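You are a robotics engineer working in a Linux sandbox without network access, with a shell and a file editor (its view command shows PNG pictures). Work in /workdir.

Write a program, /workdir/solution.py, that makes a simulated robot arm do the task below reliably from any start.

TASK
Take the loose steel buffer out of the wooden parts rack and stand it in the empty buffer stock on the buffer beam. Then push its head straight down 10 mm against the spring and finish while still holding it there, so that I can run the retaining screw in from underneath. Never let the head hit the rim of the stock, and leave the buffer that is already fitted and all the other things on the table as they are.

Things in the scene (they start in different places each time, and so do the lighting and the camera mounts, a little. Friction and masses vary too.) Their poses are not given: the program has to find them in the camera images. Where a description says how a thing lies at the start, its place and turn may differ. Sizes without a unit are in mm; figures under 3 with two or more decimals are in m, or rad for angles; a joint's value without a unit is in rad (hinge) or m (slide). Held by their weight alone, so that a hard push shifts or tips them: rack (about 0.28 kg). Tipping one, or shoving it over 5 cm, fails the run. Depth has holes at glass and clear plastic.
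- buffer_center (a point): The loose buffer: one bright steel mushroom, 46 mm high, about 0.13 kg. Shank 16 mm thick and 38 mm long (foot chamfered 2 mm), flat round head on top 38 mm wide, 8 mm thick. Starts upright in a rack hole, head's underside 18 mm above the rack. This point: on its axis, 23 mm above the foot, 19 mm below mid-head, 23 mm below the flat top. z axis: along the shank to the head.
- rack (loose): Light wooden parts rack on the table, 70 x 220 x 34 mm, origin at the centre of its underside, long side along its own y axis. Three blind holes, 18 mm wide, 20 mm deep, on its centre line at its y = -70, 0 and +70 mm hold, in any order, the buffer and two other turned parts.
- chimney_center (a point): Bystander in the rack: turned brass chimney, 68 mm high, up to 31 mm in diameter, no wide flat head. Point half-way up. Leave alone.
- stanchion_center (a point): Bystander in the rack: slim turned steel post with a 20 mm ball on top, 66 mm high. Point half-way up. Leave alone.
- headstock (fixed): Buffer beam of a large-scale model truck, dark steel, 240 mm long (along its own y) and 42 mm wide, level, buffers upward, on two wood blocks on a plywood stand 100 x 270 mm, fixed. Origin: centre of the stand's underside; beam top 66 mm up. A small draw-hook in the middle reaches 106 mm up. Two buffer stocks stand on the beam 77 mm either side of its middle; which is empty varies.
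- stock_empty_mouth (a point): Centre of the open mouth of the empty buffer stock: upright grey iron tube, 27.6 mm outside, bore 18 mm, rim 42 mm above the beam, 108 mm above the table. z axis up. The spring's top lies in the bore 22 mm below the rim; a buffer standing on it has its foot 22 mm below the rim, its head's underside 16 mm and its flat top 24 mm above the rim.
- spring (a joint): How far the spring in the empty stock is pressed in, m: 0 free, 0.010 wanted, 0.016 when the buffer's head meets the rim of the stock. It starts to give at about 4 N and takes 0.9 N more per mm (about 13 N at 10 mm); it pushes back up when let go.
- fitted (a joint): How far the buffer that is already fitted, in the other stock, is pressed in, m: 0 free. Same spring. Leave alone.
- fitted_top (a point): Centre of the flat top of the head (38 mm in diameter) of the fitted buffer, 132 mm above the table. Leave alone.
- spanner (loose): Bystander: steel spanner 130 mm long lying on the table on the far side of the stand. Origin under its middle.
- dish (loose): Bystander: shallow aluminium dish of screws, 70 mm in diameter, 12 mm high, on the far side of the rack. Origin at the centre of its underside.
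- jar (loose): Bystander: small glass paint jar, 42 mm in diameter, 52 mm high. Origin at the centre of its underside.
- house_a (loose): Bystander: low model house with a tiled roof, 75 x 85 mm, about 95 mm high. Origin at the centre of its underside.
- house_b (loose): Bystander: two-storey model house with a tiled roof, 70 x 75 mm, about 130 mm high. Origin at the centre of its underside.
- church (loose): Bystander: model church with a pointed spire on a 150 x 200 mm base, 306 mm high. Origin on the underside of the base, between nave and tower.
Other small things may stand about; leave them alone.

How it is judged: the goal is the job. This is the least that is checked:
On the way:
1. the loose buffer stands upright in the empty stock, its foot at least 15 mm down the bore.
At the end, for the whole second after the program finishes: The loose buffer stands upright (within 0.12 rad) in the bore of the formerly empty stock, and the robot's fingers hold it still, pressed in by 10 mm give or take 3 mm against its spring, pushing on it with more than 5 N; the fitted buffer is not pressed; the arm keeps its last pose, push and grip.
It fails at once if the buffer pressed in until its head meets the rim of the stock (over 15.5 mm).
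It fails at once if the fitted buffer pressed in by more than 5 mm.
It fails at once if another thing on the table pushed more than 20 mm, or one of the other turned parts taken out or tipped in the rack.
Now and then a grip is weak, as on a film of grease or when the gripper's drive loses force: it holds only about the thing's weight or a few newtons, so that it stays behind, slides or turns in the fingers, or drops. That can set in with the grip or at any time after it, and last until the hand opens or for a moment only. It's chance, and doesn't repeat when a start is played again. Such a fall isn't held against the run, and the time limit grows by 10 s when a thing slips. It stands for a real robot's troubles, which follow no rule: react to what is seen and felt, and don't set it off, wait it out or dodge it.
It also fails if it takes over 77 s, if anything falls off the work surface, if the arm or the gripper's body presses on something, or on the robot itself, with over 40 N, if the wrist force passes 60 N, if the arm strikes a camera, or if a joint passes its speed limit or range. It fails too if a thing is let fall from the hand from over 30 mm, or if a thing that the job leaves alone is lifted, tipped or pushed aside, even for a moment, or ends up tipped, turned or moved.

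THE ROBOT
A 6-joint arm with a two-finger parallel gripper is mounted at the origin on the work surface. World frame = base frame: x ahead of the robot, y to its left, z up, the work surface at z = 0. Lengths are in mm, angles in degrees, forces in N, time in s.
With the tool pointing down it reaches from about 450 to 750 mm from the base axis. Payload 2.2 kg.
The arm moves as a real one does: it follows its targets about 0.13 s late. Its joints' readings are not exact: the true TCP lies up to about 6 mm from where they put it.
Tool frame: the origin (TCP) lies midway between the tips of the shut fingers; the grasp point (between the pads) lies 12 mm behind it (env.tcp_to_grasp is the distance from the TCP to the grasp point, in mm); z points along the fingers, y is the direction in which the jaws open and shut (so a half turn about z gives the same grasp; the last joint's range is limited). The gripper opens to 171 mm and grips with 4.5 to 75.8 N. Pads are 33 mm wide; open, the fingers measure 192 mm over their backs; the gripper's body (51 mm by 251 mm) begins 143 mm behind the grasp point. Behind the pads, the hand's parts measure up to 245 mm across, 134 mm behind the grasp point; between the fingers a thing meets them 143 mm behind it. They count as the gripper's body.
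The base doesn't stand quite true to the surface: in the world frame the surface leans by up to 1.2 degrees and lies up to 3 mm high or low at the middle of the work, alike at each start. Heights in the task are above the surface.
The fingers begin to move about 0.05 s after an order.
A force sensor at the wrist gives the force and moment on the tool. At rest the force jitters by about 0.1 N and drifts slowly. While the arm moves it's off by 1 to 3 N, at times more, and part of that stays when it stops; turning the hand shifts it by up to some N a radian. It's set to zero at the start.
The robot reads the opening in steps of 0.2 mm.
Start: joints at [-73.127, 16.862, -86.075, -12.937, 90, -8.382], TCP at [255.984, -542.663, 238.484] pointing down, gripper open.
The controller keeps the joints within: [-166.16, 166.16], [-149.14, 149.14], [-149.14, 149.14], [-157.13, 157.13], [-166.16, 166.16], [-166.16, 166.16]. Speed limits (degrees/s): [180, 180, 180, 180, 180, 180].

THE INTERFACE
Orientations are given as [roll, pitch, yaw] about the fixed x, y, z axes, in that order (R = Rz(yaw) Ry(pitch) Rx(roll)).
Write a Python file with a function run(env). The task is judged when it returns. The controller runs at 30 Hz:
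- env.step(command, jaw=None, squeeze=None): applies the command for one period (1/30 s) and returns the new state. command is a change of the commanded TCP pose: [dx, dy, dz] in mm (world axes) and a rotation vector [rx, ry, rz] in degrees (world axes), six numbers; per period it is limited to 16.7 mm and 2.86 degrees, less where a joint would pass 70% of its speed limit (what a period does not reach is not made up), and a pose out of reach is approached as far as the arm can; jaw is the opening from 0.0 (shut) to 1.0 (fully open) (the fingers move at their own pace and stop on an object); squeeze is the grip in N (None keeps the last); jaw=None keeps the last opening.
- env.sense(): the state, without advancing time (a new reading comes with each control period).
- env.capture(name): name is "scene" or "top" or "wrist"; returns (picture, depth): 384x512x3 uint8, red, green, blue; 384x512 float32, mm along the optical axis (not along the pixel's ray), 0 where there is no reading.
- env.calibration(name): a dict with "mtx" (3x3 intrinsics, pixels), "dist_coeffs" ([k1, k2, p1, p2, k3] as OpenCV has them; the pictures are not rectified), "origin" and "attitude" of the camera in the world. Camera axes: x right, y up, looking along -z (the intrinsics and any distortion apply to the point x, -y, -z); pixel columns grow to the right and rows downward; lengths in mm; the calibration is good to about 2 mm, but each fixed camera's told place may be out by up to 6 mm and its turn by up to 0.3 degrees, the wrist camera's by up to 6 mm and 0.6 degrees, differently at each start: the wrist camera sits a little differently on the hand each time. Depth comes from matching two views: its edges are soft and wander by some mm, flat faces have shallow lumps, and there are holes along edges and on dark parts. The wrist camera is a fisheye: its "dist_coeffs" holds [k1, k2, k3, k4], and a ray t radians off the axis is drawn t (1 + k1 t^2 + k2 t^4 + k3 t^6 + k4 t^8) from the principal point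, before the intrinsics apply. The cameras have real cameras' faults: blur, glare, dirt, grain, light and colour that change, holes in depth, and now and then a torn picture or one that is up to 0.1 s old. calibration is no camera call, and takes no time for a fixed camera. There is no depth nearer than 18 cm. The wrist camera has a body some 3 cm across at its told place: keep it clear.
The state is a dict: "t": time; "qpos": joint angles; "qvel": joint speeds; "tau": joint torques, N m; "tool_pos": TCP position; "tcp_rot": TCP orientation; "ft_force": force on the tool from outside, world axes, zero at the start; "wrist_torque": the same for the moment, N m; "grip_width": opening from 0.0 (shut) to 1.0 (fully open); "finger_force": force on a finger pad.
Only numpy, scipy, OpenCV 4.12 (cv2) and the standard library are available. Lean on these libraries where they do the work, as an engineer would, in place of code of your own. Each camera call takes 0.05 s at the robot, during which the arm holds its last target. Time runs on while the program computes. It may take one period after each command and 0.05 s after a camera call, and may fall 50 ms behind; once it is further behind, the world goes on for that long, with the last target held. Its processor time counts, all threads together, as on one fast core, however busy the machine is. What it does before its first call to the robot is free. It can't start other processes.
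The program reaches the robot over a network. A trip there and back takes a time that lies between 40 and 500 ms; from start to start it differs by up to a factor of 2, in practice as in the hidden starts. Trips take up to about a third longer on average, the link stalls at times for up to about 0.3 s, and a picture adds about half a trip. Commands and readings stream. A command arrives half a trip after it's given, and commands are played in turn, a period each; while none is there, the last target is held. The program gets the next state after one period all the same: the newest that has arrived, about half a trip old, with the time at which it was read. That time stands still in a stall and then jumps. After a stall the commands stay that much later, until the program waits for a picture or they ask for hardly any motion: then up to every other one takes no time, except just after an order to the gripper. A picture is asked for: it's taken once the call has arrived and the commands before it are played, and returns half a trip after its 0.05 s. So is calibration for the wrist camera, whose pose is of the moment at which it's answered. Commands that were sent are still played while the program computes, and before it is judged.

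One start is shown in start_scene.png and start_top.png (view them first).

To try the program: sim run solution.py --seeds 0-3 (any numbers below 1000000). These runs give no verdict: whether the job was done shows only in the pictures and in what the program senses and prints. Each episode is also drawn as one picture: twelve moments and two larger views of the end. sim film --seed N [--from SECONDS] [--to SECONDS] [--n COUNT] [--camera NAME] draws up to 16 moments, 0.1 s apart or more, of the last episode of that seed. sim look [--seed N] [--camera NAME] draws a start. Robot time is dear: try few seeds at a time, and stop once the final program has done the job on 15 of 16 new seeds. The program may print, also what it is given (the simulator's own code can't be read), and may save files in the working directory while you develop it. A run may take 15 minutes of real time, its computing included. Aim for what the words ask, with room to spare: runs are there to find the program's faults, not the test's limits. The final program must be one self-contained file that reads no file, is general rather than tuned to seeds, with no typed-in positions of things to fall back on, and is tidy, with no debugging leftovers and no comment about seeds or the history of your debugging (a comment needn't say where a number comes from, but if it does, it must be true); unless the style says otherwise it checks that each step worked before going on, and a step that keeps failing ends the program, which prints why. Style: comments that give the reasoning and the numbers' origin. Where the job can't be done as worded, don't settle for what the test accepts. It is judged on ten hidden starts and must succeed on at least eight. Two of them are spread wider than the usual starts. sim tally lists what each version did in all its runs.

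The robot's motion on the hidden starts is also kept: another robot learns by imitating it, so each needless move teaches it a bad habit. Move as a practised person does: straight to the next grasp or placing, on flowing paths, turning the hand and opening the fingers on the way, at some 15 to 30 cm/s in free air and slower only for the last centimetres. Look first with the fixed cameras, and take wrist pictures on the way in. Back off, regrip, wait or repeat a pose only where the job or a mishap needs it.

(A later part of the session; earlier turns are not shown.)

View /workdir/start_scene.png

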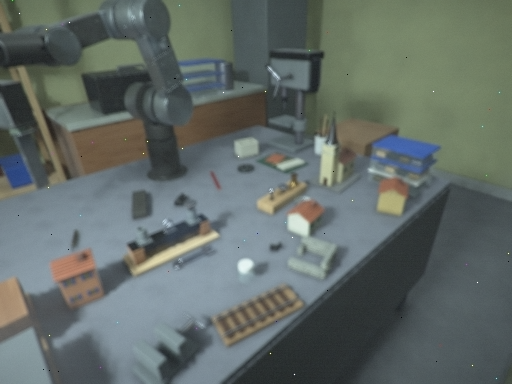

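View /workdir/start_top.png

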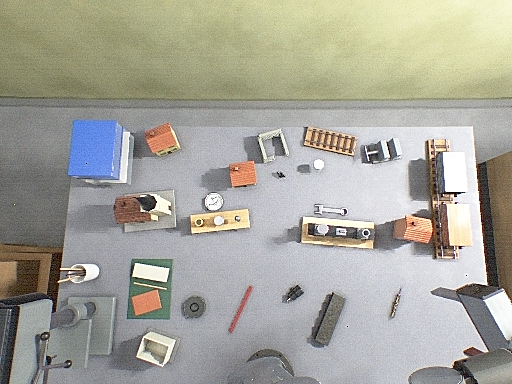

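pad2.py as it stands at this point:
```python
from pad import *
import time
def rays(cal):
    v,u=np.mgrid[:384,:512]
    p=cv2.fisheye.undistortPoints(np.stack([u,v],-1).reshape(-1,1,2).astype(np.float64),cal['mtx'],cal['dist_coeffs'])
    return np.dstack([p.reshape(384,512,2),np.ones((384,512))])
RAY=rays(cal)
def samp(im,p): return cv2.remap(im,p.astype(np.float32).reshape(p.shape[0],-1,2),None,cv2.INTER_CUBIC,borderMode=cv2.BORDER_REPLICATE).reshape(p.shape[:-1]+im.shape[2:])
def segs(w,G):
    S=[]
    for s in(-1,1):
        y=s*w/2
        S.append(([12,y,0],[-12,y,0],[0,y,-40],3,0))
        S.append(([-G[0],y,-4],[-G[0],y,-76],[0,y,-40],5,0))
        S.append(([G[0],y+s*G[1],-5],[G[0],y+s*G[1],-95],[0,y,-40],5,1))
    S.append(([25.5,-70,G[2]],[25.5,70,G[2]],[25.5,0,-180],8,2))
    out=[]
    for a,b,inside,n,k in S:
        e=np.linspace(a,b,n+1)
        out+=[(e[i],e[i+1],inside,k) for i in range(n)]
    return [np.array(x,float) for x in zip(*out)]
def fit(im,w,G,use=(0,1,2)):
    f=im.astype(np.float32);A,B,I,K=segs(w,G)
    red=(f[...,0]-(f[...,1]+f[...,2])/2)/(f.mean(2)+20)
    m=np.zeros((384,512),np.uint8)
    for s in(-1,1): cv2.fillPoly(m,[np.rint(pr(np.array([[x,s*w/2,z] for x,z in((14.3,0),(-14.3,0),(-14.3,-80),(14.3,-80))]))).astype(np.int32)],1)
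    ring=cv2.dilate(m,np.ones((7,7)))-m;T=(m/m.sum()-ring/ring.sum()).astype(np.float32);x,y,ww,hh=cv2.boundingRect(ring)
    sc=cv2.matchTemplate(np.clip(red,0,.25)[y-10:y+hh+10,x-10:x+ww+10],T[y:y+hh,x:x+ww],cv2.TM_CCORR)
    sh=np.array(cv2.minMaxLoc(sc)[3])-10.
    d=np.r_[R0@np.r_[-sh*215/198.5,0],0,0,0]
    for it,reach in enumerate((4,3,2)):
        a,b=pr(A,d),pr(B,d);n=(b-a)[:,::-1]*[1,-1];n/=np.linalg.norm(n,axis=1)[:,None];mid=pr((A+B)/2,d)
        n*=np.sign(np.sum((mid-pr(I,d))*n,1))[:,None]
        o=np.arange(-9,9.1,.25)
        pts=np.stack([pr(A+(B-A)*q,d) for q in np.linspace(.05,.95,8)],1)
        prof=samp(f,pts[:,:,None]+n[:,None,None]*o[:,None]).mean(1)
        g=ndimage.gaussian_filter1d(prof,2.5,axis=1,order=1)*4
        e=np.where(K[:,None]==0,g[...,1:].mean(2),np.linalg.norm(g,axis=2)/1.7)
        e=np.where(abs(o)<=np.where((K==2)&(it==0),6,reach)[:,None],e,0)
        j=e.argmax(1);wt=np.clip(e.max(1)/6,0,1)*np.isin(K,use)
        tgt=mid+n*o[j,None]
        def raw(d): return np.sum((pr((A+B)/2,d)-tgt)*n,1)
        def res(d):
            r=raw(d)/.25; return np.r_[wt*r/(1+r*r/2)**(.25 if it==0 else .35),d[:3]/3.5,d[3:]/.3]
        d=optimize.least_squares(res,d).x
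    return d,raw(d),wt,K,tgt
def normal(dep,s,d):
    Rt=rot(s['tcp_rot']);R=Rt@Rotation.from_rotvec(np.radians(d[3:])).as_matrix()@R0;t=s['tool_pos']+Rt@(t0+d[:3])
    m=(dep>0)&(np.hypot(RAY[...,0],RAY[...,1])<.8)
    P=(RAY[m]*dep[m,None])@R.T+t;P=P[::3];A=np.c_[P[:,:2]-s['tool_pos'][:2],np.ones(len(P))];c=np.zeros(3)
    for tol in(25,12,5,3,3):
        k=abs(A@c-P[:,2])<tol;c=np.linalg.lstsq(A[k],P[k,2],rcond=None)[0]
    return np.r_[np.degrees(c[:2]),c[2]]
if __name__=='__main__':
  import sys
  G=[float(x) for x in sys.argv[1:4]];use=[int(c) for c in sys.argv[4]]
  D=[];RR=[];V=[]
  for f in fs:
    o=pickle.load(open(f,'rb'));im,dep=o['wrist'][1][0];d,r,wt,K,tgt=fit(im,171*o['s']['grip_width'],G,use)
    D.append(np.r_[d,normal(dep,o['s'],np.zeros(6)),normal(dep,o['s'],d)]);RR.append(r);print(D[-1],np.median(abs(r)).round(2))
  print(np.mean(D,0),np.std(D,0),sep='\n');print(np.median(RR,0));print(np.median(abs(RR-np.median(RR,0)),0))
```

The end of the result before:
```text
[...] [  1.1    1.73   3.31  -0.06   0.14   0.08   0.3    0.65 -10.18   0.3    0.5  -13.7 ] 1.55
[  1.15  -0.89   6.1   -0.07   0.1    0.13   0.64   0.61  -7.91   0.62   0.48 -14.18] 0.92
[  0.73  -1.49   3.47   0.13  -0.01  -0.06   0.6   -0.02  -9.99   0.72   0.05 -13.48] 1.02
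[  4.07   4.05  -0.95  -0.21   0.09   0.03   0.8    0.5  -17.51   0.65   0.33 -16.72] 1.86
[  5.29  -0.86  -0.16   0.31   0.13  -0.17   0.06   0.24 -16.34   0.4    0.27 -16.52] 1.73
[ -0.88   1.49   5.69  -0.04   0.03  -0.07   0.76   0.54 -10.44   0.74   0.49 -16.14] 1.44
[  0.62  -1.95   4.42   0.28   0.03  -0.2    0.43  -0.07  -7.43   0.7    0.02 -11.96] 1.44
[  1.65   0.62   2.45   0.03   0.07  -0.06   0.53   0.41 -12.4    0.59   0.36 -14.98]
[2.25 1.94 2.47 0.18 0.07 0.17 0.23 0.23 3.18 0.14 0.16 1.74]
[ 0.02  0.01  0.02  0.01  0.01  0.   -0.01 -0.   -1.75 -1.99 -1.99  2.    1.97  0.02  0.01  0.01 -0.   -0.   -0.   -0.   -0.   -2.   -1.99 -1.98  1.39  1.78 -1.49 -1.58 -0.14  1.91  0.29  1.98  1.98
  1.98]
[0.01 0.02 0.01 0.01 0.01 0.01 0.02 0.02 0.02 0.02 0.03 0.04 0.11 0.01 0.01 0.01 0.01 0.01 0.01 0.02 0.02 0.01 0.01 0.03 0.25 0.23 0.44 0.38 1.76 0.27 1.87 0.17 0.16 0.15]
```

```bash
cd /workdir; cat > pad3.py <<'E'
from pad2 import *
V=[];V2=[]
for f in fs:
    o=pickle.load(open(f,'rb'));im,dep=o['wrist'][1][0];w=171*o['s']['grip_width'];d,r,wt,K,tgt=fit(im,w,[14.3,9,-162],[0])
    # inner-face plane, rectified
    row=[]
    for s in(-1,1):
        x,z=np.mgrid[30:-25:-.25,10:-130:-.25];P=np.stack([x,x*0+s*w/2,z],-1)
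        row.append(samp(im.astype(np.float32),pr(P.reshape(-1,3),d).reshape(*x.shape,2)))
    V.append(np.vstack(row))
    z,y=np.mgrid[-145:-190:-.5,-140:140:.5];P=np.stack([z*0+25.5,y,z],-1)
    V2.append(samp(im.astype(np.float32),pr(P.reshape(-1,3),d).reshape(*z.shape,2)))
M=np.mean([v/v.mean()*110 for v in V],0)
for k in(0,220):
    cv2.rectangle(M,(40,k+63),(360,k+177),(0,255,0),1)
a=np.vstack([M,V[0],V[10]]);b=np.vstack(V2);b=np.vstack([b,np.zeros((len(a)-len(b),560,3))])
cv2.imwrite('d/w.png',np.hstack([a,b])[...,::-1].clip(0,255))
E
python3 pad3.py
```

View /workdir/d/w.png

```text
[ WARN:0@2.213] global loadsave.cpp:1063 imwrite_ Unsupported depth image for selected encoder is fallbacked to CV_8U.
```

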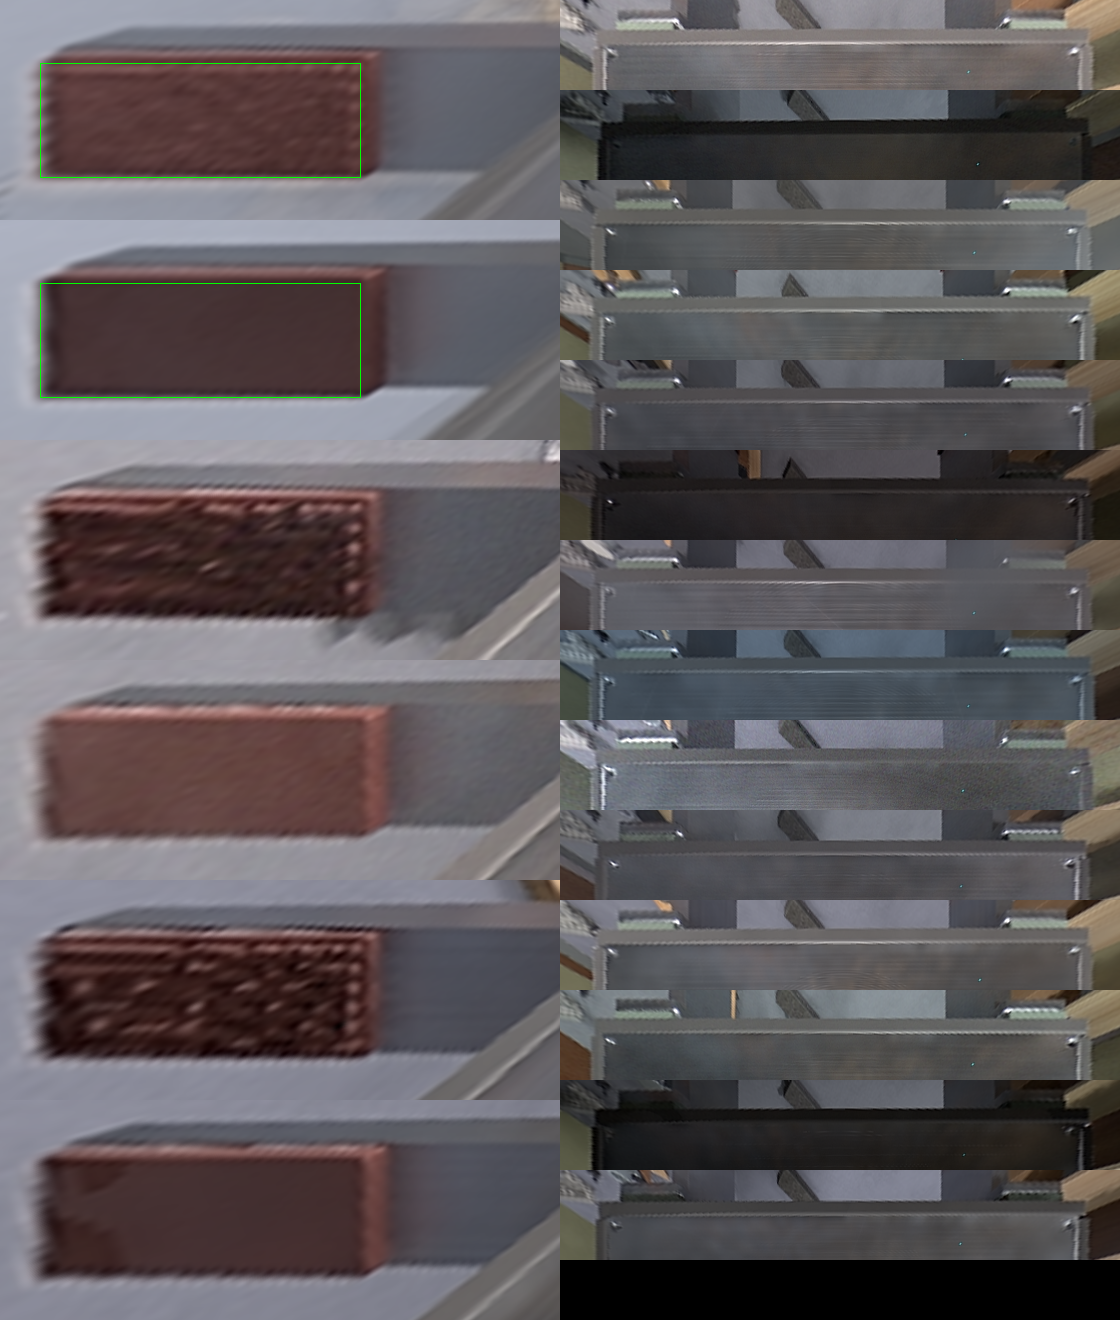

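```bash
cd /workdir; python3 - <<'E'
s=open('pad2.py').read()
s=s.replace("S.append(([G[0],y+s*G[1],-5],[G[0],y+s*G[1],-95],[0,y,-40],5,1))","S.append(([25.5,s*G[1],-166],[25.5,s*G[1],-190],[25.5,0,-178],2,1))")
s=s.replace("(K==2)&(it==0),6","(K>0)&(it==0),5")
s=s.replace("    for it,reach in enumerate((4,3,2)):","    for it,reach in enumerate((3,3,2,2)):")
s=s.replace("np.isin(K,use)","np.isin(K,use)*((K==0)|(it>0))").replace("(K>0)&(it==0),5","(K>0)&(it==1),4")
open('pad2.py','w').write(s)
E
for a in "14.3 123 -160 02" "14.3 123 -159.5 02" "14.3 123 -160 012"; do python3 pad2.py $a | tail -4; done;python3 pad2.py 14.3 123 -160 02 | head -14
```

```text
[  0.99   0.55   1.94  -0.     0.26  -0.04   0.53   0.41 -12.4    0.64   0.17 -14.75]
[2.32 2.04 2.59 0.2  0.14 0.19 0.23 0.23 3.18 0.11 0.1  1.72]
[ 0.01  0.01  0.01  0.01  0.01  0.   -0.   -0.02  0.85 -0.36  0.1   0.02  0.02 -0.01 -0.02 -0.01 -0.02 -0.03  0.68  1.89 -0.02 -0.01  0.   -0.01 -0.   -0.    0.   -0.05]
[0.01 0.06 0.05 0.02 0.02 0.02 0.02 0.02 0.6  0.14 0.1  0.04 0.02 0.01 0.01 0.01 0.02 0.02 1.54 0.41 0.03 0.02 0.24 0.23 0.01 0.01 0.02 0.14]
[  1.35   0.63   2.24   0.01   0.16  -0.03   0.53   0.41 -12.4    0.61   0.27 -14.9 ]
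[2.34 1.98 2.62 0.19 0.13 0.19 0.23 0.23 3.18 0.12 0.09 1.73]
[-0.01 -0.    0.01 -0.   -0.   -0.   -0.01 -0.    1.02 -0.72  0.02  0.02  0.02 -0.01 -0.01 -0.01 -0.01 -0.02  1.68  1.58 -0.01 -0.    0.   -0.    0.    0.    0.   -0.21]
[0.02 0.02 0.03 0.02 0.01 0.01 0.02 0.02 1.   0.22 0.02 0.02 0.02 0.01 0.01 0.01 0.01 0.02 0.46 0.57 0.17 0.04 0.21 0.03 0.01 0.01 0.01 0.05]
[  1.16   0.54   1.87  -0.03   0.21  -0.01   0.53   0.41 -12.4    0.6    0.2  -14.61]
[2.46 2.03 2.45 0.22 0.36 0.19 0.23 0.23 3.18 0.18 0.3  1.58]
[-0.01 -0.02 -0.01  0.02  0.01  0.01  0.01 -0.01  0.2  -0.05  0.05  0.    0.01 -0.   -0.   -0.02 -0.03 -0.03 -0.18  1.46 -0.15  0.01  0.02 -0.02 -0.01  0.    0.02 -0.02]
[0.04 0.03 0.04 0.01 0.01 0.01 0.03 0.08 0.28 0.09 0.13 0.08 0.15 0.01 0.02 0.03 0.03 0.07 0.27 0.77 0.19 0.15 0.19 0.07 0.02 0.02 0.05 0.17]
[  3.32  -1.12   2.81  -0.28   0.33   0.25   0.92   0.67 -11.24   0.8    0.24 -14.6 ] 0.06
[  2.16   4.86   2.8   -0.08   0.18   0.     0.6    0.54 -14.33   0.61   0.34 -17.4 ] 0.17
[  4.33   0.11   0.44   0.24   0.33  -0.26   0.31   0.22 -11.09   0.67   0.03 -12.19] 0.03
[ -1.25   0.18  -3.29  -0.18   0.3    0.2    0.58   0.56 -17.91   0.54   0.21 -15.03] 0.03
[ -0.38   0.41   3.79  -0.16   0.38   0.08   0.72   0.6  -12.91   0.73   0.19 -17.25] 0.03
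[ -3.92  -0.3   -0.76   0.15   0.13  -0.19   0.51   0.33 -14.06   0.71   0.27 -13.43] 0.01
[  1.4    2.67   2.55   0.23   0.36  -0.36   0.23   0.34 -12.21   0.59   0.11 -15.35] 0.03
[  0.11   1.76   2.32  -0.08   0.43   0.13   0.3    0.65 -10.18   0.4    0.23 -13.14] 0.02
[  0.35  -1.14   5.47  -0.13   0.33   0.13   0.64   0.61  -7.91   0.67   0.25 -13.89] 0.05
[  0.8   -1.81   3.42   0.06  -0.04  -0.07   0.6   -0.02  -9.99   0.65   0.04 -13.39] 0.03
[  3.31   3.96  -1.48  -0.26   0.29   0.11   0.8    0.5  -17.51   0.69   0.12 -16.51] 0.04
[  4.48  -1.09  -0.78   0.31   0.35  -0.26   0.06   0.24 -16.34   0.49   0.07 -16.23] 0.05
[ -1.69   1.28   5.24  -0.1    0.27  -0.06   0.76   0.54 -10.44   0.79   0.26 -16.02] 0.02
[  0.85  -2.01   4.6    0.26  -0.03  -0.2    0.43  -0.07  -7.43   0.66   0.08 -12.04] 0.01
```

```bash
cd /workdir; cat > circ.py <<'E'
from pad2 import *
V=[]
for f in sorted(glob.glob('d/h_*.pkl')):
    o=pickle.load(open(f,'rb'));row=[]
    for n,(im,dep),cw,s,c in o['pics']:
        d2=fit(im,171*s['grip_width'],[14.3,123,-159],[0,2])[0]
        if n=='start': d=d2;print(d);continue
        Rt=rot(s['tcp_rot']);R=Rt@Rotation.from_rotvec(np.radians(d[3:])).as_matrix()@R0;t=s['tool_pos']+Rt@(t0+d[:3])
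        g=o['buf'] if n[0]=='b' else o['st'];hh=60 if n[0]=='b' else 108
        m=(dep>0)&(np.hypot(RAY[...,0],RAY[...,1])<1);P=(RAY[m]*dep[m,None])@R.T+t;P=P[np.hypot(*(P[:,:2]-g).T)<250]
        A=np.c_[P[:,:2]-g,np.ones(len(P))];c=np.array([0,0,np.percentile(P[:,2],25)])
        for tol in(10,6,3,2,2):
            k=abs(A@c-P[:,2])<tol;c=np.linalg.lstsq(A[k],P[k,2],rcond=None)[0]
        H=P[:,2]-A@c
        x,y=np.mgrid[-35:35:.25,-35:35:.25];Q=np.stack([x+g[0],y+g[1],c[0]*x+c[1]*y+c[2]+hh],-1)
        px=cv2.fisheye.projectPoints(((Q.reshape(-1,3)-t)@R)[None],np.zeros(3),np.zeros(3),cal['mtx'],cal['dist_coeffs'])[0][0].reshape(*x.shape,2)
        pt=samp(im.astype(np.float32),px);gs=cv2.GaussianBlur(pt,(0,0),2);gx=np.gradient(gs,axis=0);gy=np.gradient(gs,axis=1)
        r=19 if n[0]=='b' else 9;S=0
        for a in np.arange(48)*np.pi/24:
            e=gx*np.cos(a)+gy*np.sin(a);e=np.linalg.norm(e,axis=2) if r==19 else np.maximum(e.mean(2),0)
            S=S+ndimage.shift(np.sqrt(e),(-r*4*np.cos(a),-r*4*np.sin(a)),order=1)
        i,j=np.unravel_index(S.argmax(),S.shape);ce=Q[i,j]
        rr=np.hypot(*(P[:,:2]-ce[:2]).T)
        print(n,'d',d2-d,'plane',np.degrees(c[:2]),c[2].round(1),'centre',ce,ce[:2]-g,'h',np.median(H[rr<14]).round(1),np.median(H[(rr>9.5)&(rr<13)]).round(1),np.median(H[(abs(H-(34 if r==19 else 66))<4)]).round(1))
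        pt=np.clip(pt*200/np.percentile(pt,98),0,255).astype(np.uint8)
        for a in np.arange(16)*np.pi/8: cv2.circle(pt,(int(round(j+4*r*np.sin(a))),int(round(i+4*r*np.cos(a)))),1,(255,0,0),-1)
        row.append(pt)
    V.append(np.hstack(row))
cv2.imwrite('d/w.png',cv2.resize(np.vstack(V)[...,::-1],None,fx=1.5,fy=1.5))
E
python3 circ.py
```

View /workdir/d/w.png

```text
[ 2.69  4.49  3.53 -0.16  0.03 -0.02]
b200 d [ 0.62 -0.21 -0.78  0.01  0.    0.07] plane [ 0.82 -0.02] -8.4 centre [617.67 195.95  51.66] [  1.5  -13.25] h 60.4 60.2 34.0
b110 d [ 0.71 -0.35 -0.76 -0.02 -0.05  0.03] plane [ 0.81 -0.03] -8.1 centre [617.92 196.2   51.89] [  1.75 -13.  ] h 60.2 60.3 34.1
s200 d [  2.3   -0.8  -14.     0.14   0.44   0.17] plane [0.52 0.16] -10.7 centre [ 606.64 -303.85   97.23] [-1.25 -9.25] h 99.8 104.6 66.4
s150 d [ 0.3  -0.1  -0.16 -0.   -0.07  0.12] plane [0.55 0.15] -10.6 centre [ 607.14 -303.85   97.41] [-0.75 -9.25] h 100.9 106.7 66.5
[ 4.09 -0.96  3.52 -0.27  0.1   0.28]
b200 d [-0.09 -0.64  0.02 -0.07  0.02 -0.03] plane [0.85 0.09] -8.8 centre [461.88 -90.43  51.06] [-7.5 -2. ] h 60.3 60.5 33.8
b110 d [-0.61 -0.49 -3.06  0.08  0.1  -0.22] plane [0.85 0.11] -9.1 centre [461.88 -90.68  50.75] [-7.5  -2.25] h 59.8 59.8 34.0
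s200 d [ 0.08 -0.64  0.15 -0.1  -0.05  0.04] plane [ 1.14 -0.03] -7.6 centre [467.06 242.71 100.29] [-5.5 -9.5] h 95.9 102.0 66.0
s150 d [-0.22 -0.53  0.37 -0.07 -0.   -0.02] plane [ 1.12 -0.03] -7.7 centre [466.81 242.71 100.16] [-5.75 -9.5 ] h 100.7 105.8 66.0
```

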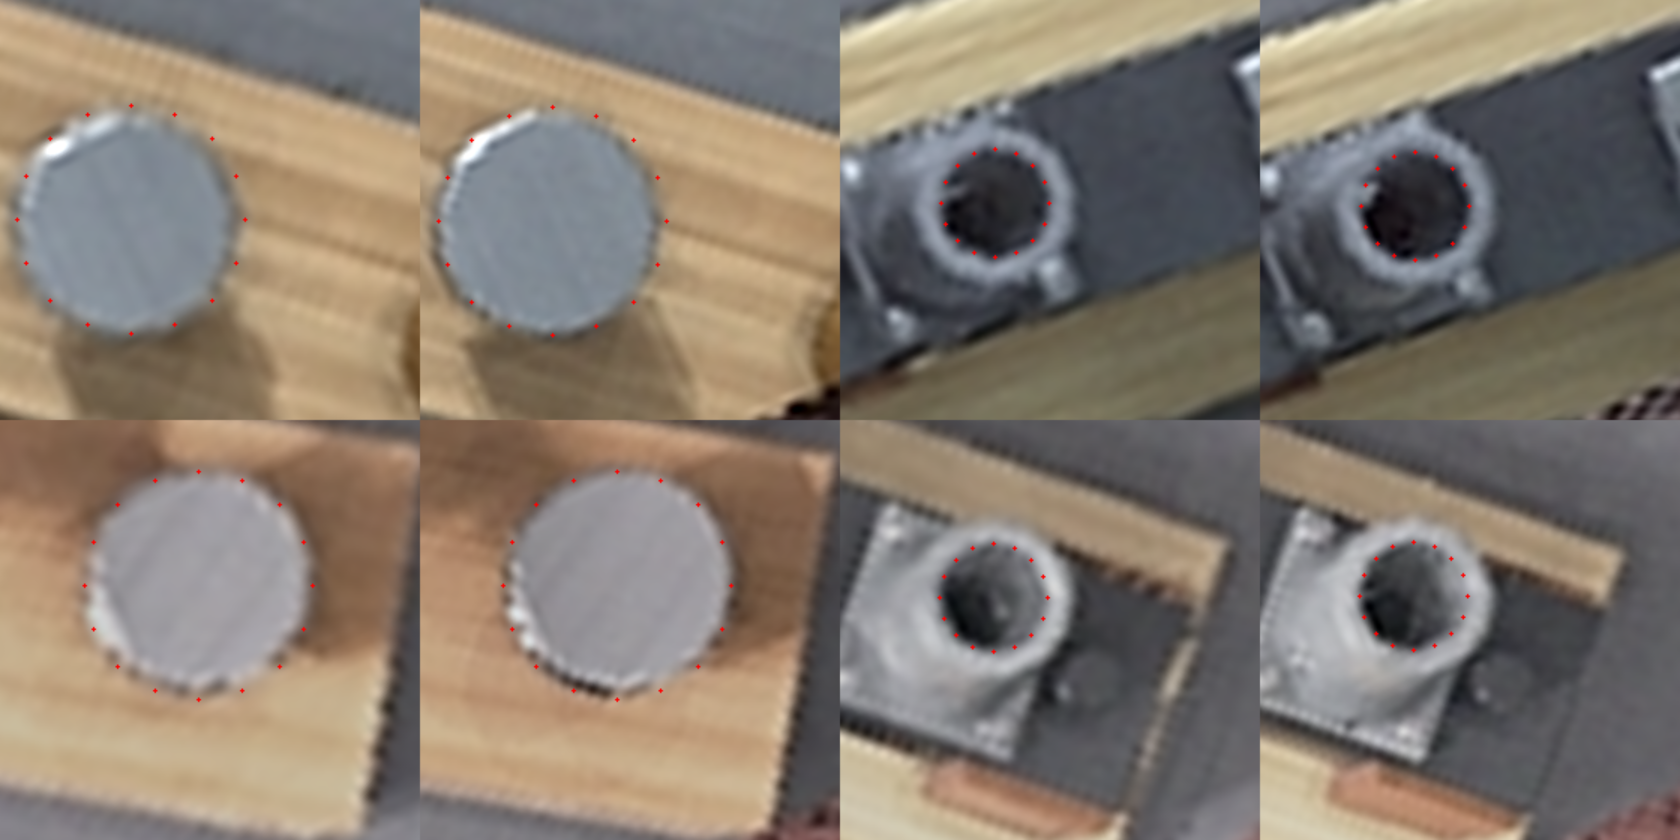

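```bash
cd /workdir; cat > percept.py <<'E'
import cv2
import numpy as np
from scipy import ndimage, optimize, signal, spatial
from scipy.spatial.transform import Rotation

# Sizes from the task description (mm; heights are above the table).
HEAD_RADIUS = 19.0
HEAD_TO_FOOT = 42.0          # mid-head to foot: half the 8 mm head and the 38 mm shank
HEAD_IN_RACK = 56.0          # mid-head: rack 34, underside 18 above it, half the head
BORE_RADIUS = 9.0
RIM_HEIGHT = 108.0
SPRING_DEPTH = 22.0          # top of the free spring below the rim
HOLES = (-70.0, 0.0, 70.0)   # along the rack
STOCKS = (-77.0, 77.0)       # along the beam
PRESS = 10.0
PRELOAD, RATE = 4.0, 0.9     # the spring: N, N/mm

# The robot, from its description.
HZ = 30.0
STROKE = 171.0
START_POS, START_RPY = (255.984, -542.663, 238.484), (180.0, 0.0, -64.745)

# The hand's outline in the tool frame, fitted to wrist pictures: the visible face of
# a pad (half width, tip and rear end) and the front edge of the gripper's body.
PAD_X, PAD_TIP, PAD_REAR = 14.6, -1.5, -81.0
BODY_X, BODY_Z = 25.5, -160.5

UP = np.array([0.0, 0.0, 1.0])


class Failure(Exception):
    """A step that cannot be put right; it ends the program."""


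def rpy(angles):
    return Rotation.from_euler("xyz", angles, degrees=True)


def unit(v):
    return v / np.linalg.norm(v, axis=-1, keepdims=True)


def heading(angle):
    return np.array([np.cos(angle), np.sin(angle)])


def disc_offsets(radius, pitch):
    grid = np.mgrid[-radius:radius + 0.1:pitch, -radius:radius + 0.1:pitch].reshape(2, -1).T
    return grid[np.hypot(*grid.T) <= radius]


def sample(image, pixels):
    """Colours at an (n, ..., 2) array of fractional pixel positions."""
    grid = pixels.astype(np.float32).reshape(len(pixels), -1, 2)
    colours = cv2.remap(image, grid, None, cv2.INTER_CUBIC, borderMode=cv2.BORDER_REPLICATE)
    return colours.reshape(pixels.shape[:-1] + (3,))


# ------------------------------------------------------------------ cameras

class Camera:
    """A lens and a pose, with OpenCV's axes (y down, looking along +z)."""

    def __init__(self, mtx, dist, rot, pos):
        self.mtx, self.dist, self.rot, self.pos = mtx, dist, rot, pos
        self.lens = cv2.fisheye if len(dist) == 4 else cv2

    @classmethod
    def told(cls, cal):
        rot = rpy(cal["attitude"]) * rpy([180, 0, 0])
        return cls(cal["mtx"], np.asarray(cal["dist_coeffs"], float), rot, np.asarray(cal["origin"], float))

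    def carried(self, rot, pos):
        """This camera after the frame it is given in has been put at (rot, pos)."""
        return Camera(self.mtx, self.dist, rot * self.rot, rot.apply(self.pos) + pos)

    def project(self, points):
        local = (points.reshape(1, -1, 3) - self.pos) @ self.rot.as_matrix()
        pixels = self.lens.projectPoints(local, np.zeros(3), np.zeros(3), self.mtx, self.dist)[0]
        return pixels.reshape(points.shape[:-1] + (2,))

    def cloud(self, depth, radius):
        """3D points of the depth pixels within `radius` of the principal point."""
        v, u = np.nonzero(depth > 0)
        near = np.hypot(u - self.mtx[0, 2], v - self.mtx[1, 2]) < radius
        u, v = u[near], v[near]
        rays = self.lens.undistortPoints(np.c_[u, v][:, None].astype(float), self.mtx, self.dist)[:, 0]
        return self.rot.apply(np.c_[rays, np.ones(len(u))] * depth[v, u, None]) + self.pos


class Table:
    """The work surface: the plane through the bulk of the low points of a cloud."""

    def __init__(self, points, tolerances):
        if len(points) < 1000:
            raise Failure("the depth picture shows too little of the table")
        points = points[::3]
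        terms = np.c_[points[:, :2], np.ones(len(points))]
        self.coef = np.array([0.0, 0.0, np.percentile(points[:, 2], 35)])
        for tolerance in tolerances:
            on = np.abs(terms @ self.coef - points[:, 2]) < tolerance
            self.coef = np.linalg.lstsq(terms[on], points[on, 2], rcond=None)[0]
        self.normal = unit(np.r_[-self.coef[:2], 1.0])

    def point(self, xy, height=0.0):
        return np.concatenate([xy, (xy @ self.coef[:2] + self.coef[2] + height)[..., None]], axis=-1)

    def height(self, points):
        return points[..., 2] - points[..., :2] @ self.coef[:2] - self.coef[2]


# ------------------------------------------------------------------ the overview

def soft_step(inside):
    """The top camera's depth smears an edge over about 12 mm (three pixels)."""
    return np.clip(0.5 + inside / 12.0, 0.0, 1.0)


def soft_box(u, v, half_length, half_width):
    return soft_step(np.minimum(half_length - np.abs(u), half_width - np.abs(v)))


def rack_relief(u, v):
    parts = sum(soft_step(15 - np.hypot(u - hole, v)) for hole in HOLES)
    return 34 * soft_box(u, v, 112, 37) + 26 * parts


def beam_relief(u, v):
    stocks = sum(soft_step(18 - np.hypot(u - stock, v)) for stock in STOCKS)
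    hook = soft_step(15 - np.hypot(u, v))
    return 12 * soft_box(u, v, 135, 50) + 56 * soft_box(u, v, 122, 24) + 18 * hook + 42 * stocks


class Overview:
    """A height map of the arm's working area from the top camera, good to about 1 cm."""

    CORNER, CELL, SHAPE = np.array([250.0, -600.0]), 4.0, (150, 300)

    def __init__(self, env):
        self.camera = Camera.told(env.calibration("top"))
        image, depth = env.capture("top")
        self.image = image.astype(np.float32)
        points = self.camera.cloud(depth, np.inf)
        cells = np.rint((points[:, :2] - self.CORNER) / self.CELL).astype(int)
        inside = np.all((cells >= 0) & (cells < self.SHAPE), axis=1)
        self.points, cells = points[inside], cells[inside]
        self.table = Table(self.points, (25, 12, 7, 6))
        relief = np.full(self.SHAPE, -np.inf, np.float32)
        np.maximum.at(relief, tuple(cells.T), self.table.height(self.points))
        nearest = ndimage.distance_transform_edt(np.isinf(relief), return_distances=False, return_indices=True)
        self.relief = relief[tuple(nearest)]

    def heights(self, xy):
        cells = np.moveaxis((xy - self.CORNER) / self.CELL, -1, 0)
        return ndimage.map_coordinates(self.relief, cells, order=1, mode="nearest", output=float)

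    def match(self, model, half_length, half_width):
        """Centre, long axis and rms misfit (mm) of the place that looks most like `model`."""
        coarse = cv2.resize(self.relief, None, fx=0.5, fy=0.5, interpolation=cv2.INTER_AREA)
        pitch = 2 * self.CELL
        n = int(np.hypot(half_length, half_width) / pitch) + 1
        coarse = cv2.copyMakeBorder(coarse, n, n, n, n, cv2.BORDER_CONSTANT, value=0)
        x, y = np.mgrid[-n:n + 1, -n:n + 1] * pitch
        tries = []
        for angle in np.radians(np.arange(0, 180, 10)):
            u, v = x * np.cos(angle) + y * np.sin(angle), y * np.cos(angle) - x * np.sin(angle)
            mask = ((np.abs(u) < half_length) & (np.abs(v) < half_width)).astype(np.float32)
            error = cv2.matchTemplate(coarse, model(u, v).astype(np.float32), cv2.TM_SQDIFF, mask=mask)
            least, _, (column, row), _ = cv2.minMaxLoc(error)
            tries.append((least / mask.sum(), *(self.CORNER + pitch * (np.array([row, column]) + 0.25)), angle))
        u, v = np.mgrid[-half_length:half_length + 1:4.0, -half_width:half_width + 1:4.0].reshape(2, -1)
        wanted = model(u, v)

        def misfit(pose):
            along, across = heading(pose[2]), heading(pose[2] + np.pi / 2)
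            return self.heights(pose[:2] + np.outer(u, along) + np.outer(v, across)) - wanted

        fit = optimize.least_squares(misfit, min(tries)[1:], loss="soft_l1", f_scale=8,
                                     x_scale=[1, 1, 0.01], max_nfev=15)
        return fit.x[:2], heading(fit.x[2]), np.sqrt(np.mean(fit.fun ** 2))

    def rack_holes(self):
        """The three holes, the one most likely to hold the buffer first; None if no rack is seen."""
        centre, along, misfit = self.match(rack_relief, 126, 52)
        if misfit > 12:          # the rack fits to 6 or 7 mm
            return None

        def unlike_head(xy):
            # The head is an even grey; the slimmer parts show brass or wood, and shading.
            spots = self.table.point(xy + disc_offsets(16, 2), HEAD_IN_RACK + 4)
            colours = sample(self.image, self.camera.project(spots))
            return np.mean(colours[:, 0] - colours[:, 2]) + colours.mean(axis=1).std()

        return sorted((centre + hole * along for hole in HOLES), key=unlike_head)

    def stocks(self):
        """The empty stock and the fitted one (which is 24 mm higher); None if no beam is seen."""
        centre, along, misfit = self.match(beam_relief, 140, 56)
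        if misfit > 17:          # the beam fits to 9 to 11 mm
            return None
        return sorted((centre + stock * along for stock in STOCKS),
                      key=lambda xy: self.heights(xy + disc_offsets(16, 2)).mean())


# ------------------------------------------------------------------ the wrist camera

def fit_mount(told, image, opening):
    """Where the wrist camera really sits in the tool frame, from the hand's own outline.

    The told mount may be 6 mm and 0.6 degrees out, while the shank has 1 mm of play.
    The pads' edges fix the camera's place relative to the fingertips, and the much
    nearer edge of the body tells a turn from a shift. None if the outline doesn't fit.
    """
    def mount(change):
        turn = Rotation.from_rotvec(change[3:], degrees=True)
        return Camera(told.mtx, told.dist, turn * told.rot, told.pos + change[:3])

    edges, faces = [], np.zeros(image.shape[:2], np.uint8)
    for y in (-opening / 2, opening / 2):
        edges.append(([12, y, PAD_TIP], [-12, y, PAD_TIP], [0, y, -40], 3))
        edges.append(([-PAD_X, y, -5], [-PAD_X, y, -76], [0, y, -40], 5))
        face = np.array([[PAD_X, y, PAD_TIP], [-PAD_X, y, PAD_TIP], [-PAD_X, y, PAD_REAR], [PAD_X, y, PAD_REAR]])
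        cv2.fillPoly(faces, [np.rint(told.project(face)).astype(np.int32)], 1)
    edges.append(([BODY_X, -70, BODY_Z], [BODY_X, 70, BODY_Z], [BODY_X, 0, -180], 8))
    pieces = np.concatenate([np.linspace(a, b, 8 * n).reshape(n, 8, 3) for a, b, _, n in edges])
    inside = np.array([point for _, _, point, n in edges for _ in range(n)], float)
    on_body = np.arange(len(pieces)) >= len(pieces) - edges[-1][3]
    middles = pieces.mean(axis=1)

    # First the pads' red faces, anywhere within 10 pixels of where they are expected.
    redness = (image[..., 0] - image[..., 1:].mean(axis=2)) / (image.mean(axis=2) + 20)
    fringe = cv2.dilate(faces, np.ones((7, 7))) - faces
    x, y, w, h = cv2.boundingRect(fringe)
    template = (faces / faces.sum() - fringe / fringe.sum()).astype(np.float32)[y:y + h, x:x + w]
    window = np.clip(redness, 0, 0.25)[y - 10:y + h + 10, x - 10:x + w + 10]
    shift = np.array(cv2.minMaxLoc(cv2.matchTemplate(window, template, cv2.TM_CCORR))[3]) - 10.0
    mm_per_pixel = np.linalg.norm(told.pos - [0, 0, -40]) / told.mtx[0, 0]
    change = np.r_[told.rot.apply(np.r_[-shift * mm_per_pixel, 0.0]), np.zeros(3)]

    # Then the edges, each searched along its normal, within fewer pixels each round.
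    steps = np.arange(-8, 8.01, 0.125)
    for pad_reach, body_reach in ((3, 0), (3, 4), (2, 2)):
        camera = mount(change)
        pixels, centres = camera.project(pieces), camera.project(middles)
        outward = unit((pixels[:, -1] - pixels[:, 0])[:, ::-1] * [1, -1])
        outward *= np.sign(np.sum((centres - camera.project(inside)) * outward, axis=1))[:, None]
        profiles = sample(image, pixels[:, :, None] + outward[:, None, None] * steps[:, None]).mean(axis=1)
        slopes = 8 * ndimage.gaussian_filter1d(profiles, 5, axis=1, order=1)
        # A pad is darker than the table in green and blue; the body may be lighter or darker.
        strength = np.where(on_body[:, None], np.abs(slopes).mean(axis=2), slopes[..., 1:].mean(axis=2))
        strength *= np.abs(steps) < np.where(on_body, body_reach, pad_reach)[:, None]
        found = centres + outward * steps[strength.argmax(axis=1), None]
        weight = np.clip(strength.max(axis=1) / 6, 0, 1)

        def gaps(change):
            return np.sum((mount(change).project(middles) - found) * outward, axis=1)

        def residuals(change):
            # In units of the expected spread: 0.25 pixel for an edge (outliers are
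            # played down), and about half the stated limits for the mount.
            r = gaps(change) / 0.25
            return np.r_[weight * r / (1 + r * r / 2) ** 0.3, change[:3] / 3.5, change[3:] / 0.3]

        change = optimize.least_squares(residuals, change, max_nfev=12).x
    agreeing = (np.abs(gaps(change)) < 0.6) & (weight > 0.2)
    plausible = np.abs(change[:3]).max() < 10 and np.abs(change[3:]).max() < 1.2
    return mount(change) if plausible and agreeing[~on_body].mean() > 0.7 else None


class WristView:
    """One wrist picture, in the frame of the arm's readings at that moment."""

    def __init__(self, image, depth, mount, tool_rot, tool_pos):
        self.image = image.astype(np.float32)
        self.tool_rot, self.tool_pos = tool_rot, tool_pos
        self.camera = mount.carried(tool_rot, tool_pos)
        points = self.camera.cloud(depth, 150)      # 43 degrees off the axis
        self.points = points[np.hypot(*(points - tool_pos)[:, :2].T) < 260]
        self.table = Table(self.points, (10, 6, 3, 2, 2))

    def find_circle(self, guess, normal, reach, rings):
        """Centre of concentric circles in the plane through `guess`, within `reach` of it.

        A ring is (radius, sign): +1 is lighter outside, -1 darker, 0 any change of colour.
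        Also returns the share of the first ring along which an edge is really there.
        """
        pitch, count = 0.5, 48
        axes = unit(np.cross(normal, self.camera.rot.apply([1, 0, 0])))
        axes = np.array([axes, np.cross(normal, axes)])
        n = int(reach / pitch)
        m = n + int(max(radius for radius, _ in rings) / pitch) + 4
        grid = np.moveaxis(np.mgrid[-m:m + 1, -m:m + 1], 0, -1) * pitch
        patch = cv2.GaussianBlur(sample(self.image, self.camera.project(guess + grid @ axes)), (0, 0), 1.0)
        down, right = np.gradient(patch, pitch, axis=(0, 1))
        votes = np.zeros((len(rings), count, 2 * n + 1, 2 * n + 1), np.float32)
        for k in range(count):
            c, s = heading(2 * np.pi * k / count)
            for ring, (radius, sign) in enumerate(rings):
                spot, size = (m + s * radius / pitch, m + c * radius / pitch), (2 * n + 1, 2 * n + 1)
                slope = c * cv2.getRectSubPix(down, size, spot) + s * cv2.getRectSubPix(right, size, spot)
                votes[ring, k] = np.maximum(sign * slope.mean(axis=2), 0) if sign else np.abs(slope).mean(axis=2)
        # The square root lets a faint edge all round outvote a bright glint on one side.
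        score = np.sqrt(votes).sum(axis=(0, 1))
        i, j = np.unravel_index(score.argmax(), score.shape)
        peak = ndimage.center_of_mass(np.maximum(score - 0.95 * score.max(), 0)
                                      * (np.hypot(*(np.indices(score.shape).T - [i, j]).T) < 4))
        support = np.mean(votes[0, :, i, j] > 0.015 * patch.mean())
        return guess + (np.array(peak) - n) * pitch @ axes, support

    def face_points(self, centre, axis):
        """Depth points on and about a head's face, as offsets from `centre`."""
        offsets = self.points - centre
        along = offsets @ axis
        return offsets[np.linalg.norm(offsets - np.outer(along, axis), axis=1) < HEAD_RADIUS - 5]

    def standing_head(self, xy, height, reach):
        """Mid-head of an upright buffer expected near `xy` at `height`, or None."""
        normal = self.table.normal
        centre, support = self.find_circle(self.table.point(xy, height), normal, reach, [(HEAD_RADIUS, 0)])
        face = self.face_points(centre, normal) @ normal - 4
        # The other parts stand some 20 mm higher. Glare can blank the depth; then the outline decides.
        flat = len(face) < 30 or np.mean(np.abs(face) < 5) > 0.8
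        print('head',centre.round(1),round(support,2),len(face),np.median(face).round(1),(centre[:2]-xy).round(1))#DBG
        return centre if flat and support > 0.7 else None

    def mouth(self, xy, reach):
        """Centre of the stock's mouth, a dark bore within a lighter rim, or None."""
        guess = self.table.point(xy, RIM_HEIGHT)
        centre, support = self.find_circle(guess, self.table.normal, reach, [(BORE_RADIUS, 1), (13.8, -1)])
        print('mouth',centre.round(1),round(support,2),(centre[:2]-xy).round(1))#DBG
        return centre if support > 0.7 else None

    def held_head(self, expected):
        """Mid-head and axis (foot to head) of the held buffer in the tool frame, or None."""
        axis = self.tool_rot.apply(-UP)
        guess = self.tool_pos + self.tool_rot.apply(expected)
        face = self.face_points(guess, axis)
        face = face[np.abs(face @ axis) < 20]
        if len(face) > 30:
            guess = guess + axis * (np.median(face @ axis) - 4)
            q=self.tool_rot.inv().apply(face);print('face',len(face),np.degrees(np.linalg.lstsq(np.c_[q[:,:2],np.ones(len(q))],q[:,2],rcond=None)[0][:2]).round(1))#DBG
        centre, support = self.find_circle(guess, axis, 6, [(HEAD_RADIUS, 0)])
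        print('held',self.tool_rot.inv().apply(centre - self.tool_pos).round(2),round(support,2))#DBG
        return (self.tool_rot.inv().apply(centre - self.tool_pos), -UP) if support > 0.5 else None
E
cat > act.py <<'E'


# ------------------------------------------------------------------ motion

class Arm:
    def __init__(self, env):
        self.env = env
        self.pos, self.rot = np.array(START_POS), rpy(START_RPY)
        self.state = env.sense()
        self.mount = None

    @property
    def width(self):
        return self.state["grip_width"] * STROKE

    def step(self, pos=None, rot=None, **grip):
        pos = self.pos if pos is None else pos
        rot = self.rot if rot is None else rot
        command = np.r_[pos - self.pos, (rot * self.rot.inv()).as_rotvec(degrees=True)]
        self.state = self.env.step(command, **grip)
        self.pos, self.rot = pos, rot

    def follow(self, points, speeds, rot=None, turn_share=0.8, stop=None, **grip):
        points = np.vstack([self.pos, points])
        times = np.r_[0, np.cumsum(np.linalg.norm(np.diff(points, axis=0), axis=1) / speeds + 1e-6)]
        rot0 = self.rot
        turn = np.zeros(3) if rot is None else (rot * rot0.inv()).as_rotvec()
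        ticks = np.linspace(0, times[-1], int(times[-1] * HZ) + 2)
        share = np.minimum(ticks / (turn_share * times[-1]), 1)
        poses = np.c_[np.array([np.interp(ticks, times, column) for column in points.T]).T, np.outer(share, turn)]
        window = np.convolve(np.ones(14) / 14, np.ones(5) / 5)
        for move in signal.convolve(np.diff(poses, axis=0), window[:, None], method="direct"):
            self.step(self.pos + move[:3], Rotation.from_rotvec(move[3:]) * self.rot, **grip)
            grip = {}
            if stop and stop():
                for fade in np.linspace(0.85, 0.1, 6):
                    self.step(self.pos + fade * move[:3])
                return False
        return True

    def look(self):
        for _ in range(4):
            self.step()
        for _ in range(4):
            image, depth = self.env.capture("wrist")
            self.state = self.env.sense()
            print('look', round(self.state['t'],2), (self.state["tool_pos"] - self.pos).round(2))#DBG
            if np.linalg.norm(self.state["tool_pos"] - self.pos) < 1.5:
                break
        return WristView(image, depth, self.mount, rpy(self.state["tcp_rot"]), self.state["tool_pos"])


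def upright(rot, normal):
    return Rotation.align_vectors([-normal], [rot.apply(UP)])[0] * rot


def arc(start, end, overview, floor, hang):
    share = np.linspace(0, 1, 40)
    radius = np.interp(share, [0, 1], [np.hypot(*start[:2]), np.hypot(*end[:2])])
    angle = np.interp(share, [0, 1], [np.arctan2(start[1], start[0]), np.arctan2(end[1], end[0])])
    xy = radius[:, None] * heading(angle).T
    below = overview.heights(xy[:, None] + disc_offsets(55, 5)).max(axis=1)
    z = floor + np.minimum(below, 140) + 25 + hang
    z[0], z[-1] = max(z[0], start[2]), max(z[-1], end[2])
    outline = np.vstack([np.c_[share, z], [[0, -100], [1, -100]]])
    top = np.sort([k for k in spatial.ConvexHull(outline).vertices if k < len(z)])
    return np.vstack([np.c_[xy, np.interp(share, share[top], z[top])], end])


def run(env):
    arm = Arm(env)
    overview = Overview(env)
    holes, stocks = overview.rack_holes(), overview.stocks()
    told = Camera.told(env.calibration("wrist"))
    image, _ = env.capture("wrist")
    s = env.sense()
    inv = rpy(s["tcp_rot"]).inv()
    told = told.carried(inv, -inv.apply(s["tool_pos"]))
    arm.mount = fit_mount(told, image.astype(np.float32), s["grip_width"] * STROKE)
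    print('mount',(arm.mount.pos-told.pos).round(1))
    rot = upright(rpy([180, 0, -90]), overview.table.normal)
    arm.follow(arc(arm.pos, np.r_[holes[0], 112], overview, 0, 0), 270, rot, jaw=64 / STROKE)
    view = arm.look()
    head = view.standing_head(holes[0], HEAD_IN_RACK, 22)
    n = view.table.normal
    grasp = head - 12 * n
    arm.follow([grasp + 35 * n, grasp], [130, 100], upright(arm.rot, n), 0.5)
    arm.step(jaw=0.0, squeeze=45)
    for _ in range(40):
        arm.step()
        if arm.state["finger_force"] > 30: break
    print('grip', arm.width, arm.state['finger_force'], arm.state['t'])
    floor = view.table.point(head[:2])[2]
    guess = stocks[0] + 0.5 * (head[:2] - holes[0])
    hover = np.r_[guess - 18 * arm.rot.apply([1, 0, 0])[:2], floor + RIM_HEIGHT + 80]
    path = arc(grasp + 75 * n, hover, overview, floor, 30)
    if not arm.follow(path, np.r_[140, np.full(len(path) - 1, 250)], stop=lambda: arm.width < 34):
        print('lost', arm.state['t']); [arm.step() for _ in range(30)]; arm.look(); env.capture('top'); return
    view = arm.look()
    held, axis = view.held_head(np.array([0, 0, -12.]))
    mouth = view.mouth(guess, 18)
    n = view.table.normal
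    rot = upright(arm.rot, n)
    entry = mouth - rot.apply(held - HEAD_TO_FOOT * axis)
    env.mark(entry, n)
    arm.follow([entry + 22 * n, entry + 6 * n, entry - 4 * n], [110, 80, 25], rot, 0.4)
    for _ in range(15): arm.step()
    if abs(arm.state['ft_force'][2]) > 5: print('blocked'); return
    arm.follow([entry - 16 * n, entry - 31 * n], [40, 15])
    for _ in range(30): arm.step()
    env.capture('wrist')
E
cat > wrap.py <<'E'

import pickle as _p
class _Rec:
    def __init__(s,env): s.e=env;s.L=[];s.tcp_to_grasp=env.tcp_to_grasp
    def step(s,c,**k): r=s.e.step(c,**k);s.L.append(('step',np.array(c),k,r));return r
    def sense(s): return s.e.sense()
    def mark(s,*a): s.L.append(('mark',)+a)
    def calibration(s,n): r=s.e.calibration(n);s.L.append(('cal',n,r));return r
    def capture(s,n): r=s.e.capture(n);s.L.append(('cap',n,r,s.e.sense()));return r
_run=run
def run(env):
    r=_Rec(env);global ENV;ENV=r
    try: _run(r)
    finally:
        k='%d'%int([x for x in r.L if x[0]=='cal' and x[1]=='top'][0][2]['origin'][0]*1000);print('log',k)
        _p.dump(r.L,open('d/r_%s.pkl'%k,'wb'))
E
cat > t1.py <<'E'
from percept import *
import pickle,glob,time
np.set_printoptions(suppress=True,linewidth=200,precision=2)
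D=[]
for f in sorted(glob.glob('d/p*.pkl')):
    o=pickle.load(open(f,'rb'));s=o['s'];inv=rpy(s['tcp_rot']).inv();told=Camera.told(o['wrist'][0]).carried(inv,-inv.apply(s['tool_pos']))
    t=time.process_time();m=fit_mount(told,o['wrist'][1][0][0].astype(np.float32),171*s['grip_width']);t=time.process_time()-t
    if m is None: print(f,None);continue
    v=WristView(*o['wrist'][1][0],m,inv.inv(),s['tool_pos'])
    D.append(np.r_[m.pos-told.pos,(m.rot*told.rot.inv()).as_rotvec(degrees=True),np.degrees(v.table.coef[:2]),v.table.point(s['tool_pos'][:2])[2],t]);print(D[-1])
print(np.mean(D,0),np.std(D,0),sep='\n')
E
python3 t1.py
```

```text
[  3.99  -1.1    2.23  -0.28   0.05   0.24   0.68   0.5  -13.6    0.06]
[  2.74   4.65   2.22  -0.13  -0.07  -0.01   0.46   0.54 -16.45   0.04]
[  5.27   0.32  -0.39   0.29   0.02  -0.23   0.58   0.35 -10.96   0.03]
[ -0.74   0.07  -3.85  -0.19   0.09   0.17   0.45   0.37 -14.11   0.03]
[  0.35   0.45   3.18  -0.14   0.09   0.06   0.61   0.47 -16.11   0.03]
[ -3.22  -0.47  -1.46   0.14  -0.12  -0.24   0.58   0.49 -12.28   0.03]
[  2.29   2.55   1.78   0.2    0.05  -0.39   0.42   0.4  -14.11   0.03]
[  0.58   1.85   1.72  -0.06   0.22   0.14   0.32   0.42 -12.24   0.03]
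[  1.1   -1.13   4.8   -0.12   0.06   0.13   0.55   0.49 -12.78   0.03]
[  1.62  -1.46   2.75   0.12  -0.34  -0.04   0.57   0.35 -12.19   0.03]
[  4.18   3.98  -2.21  -0.26  -0.02   0.11   0.56   0.41 -15.27   0.03]
[  5.11  -1.01  -1.48   0.32   0.11  -0.24   0.37   0.3  -15.2    0.03]
[ -1.03   1.25   4.46  -0.1    0.02  -0.07   0.67   0.48 -14.99   0.03]
[  1.57  -1.7    3.86   0.32  -0.3   -0.17   0.58   0.37 -10.87   0.03]
[  1.7    0.59   1.26   0.01  -0.01  -0.04   0.53   0.43 -13.66   0.03]
[2.36 1.95 2.59 0.21 0.15 0.18 0.1  0.07 1.75 0.01]
```

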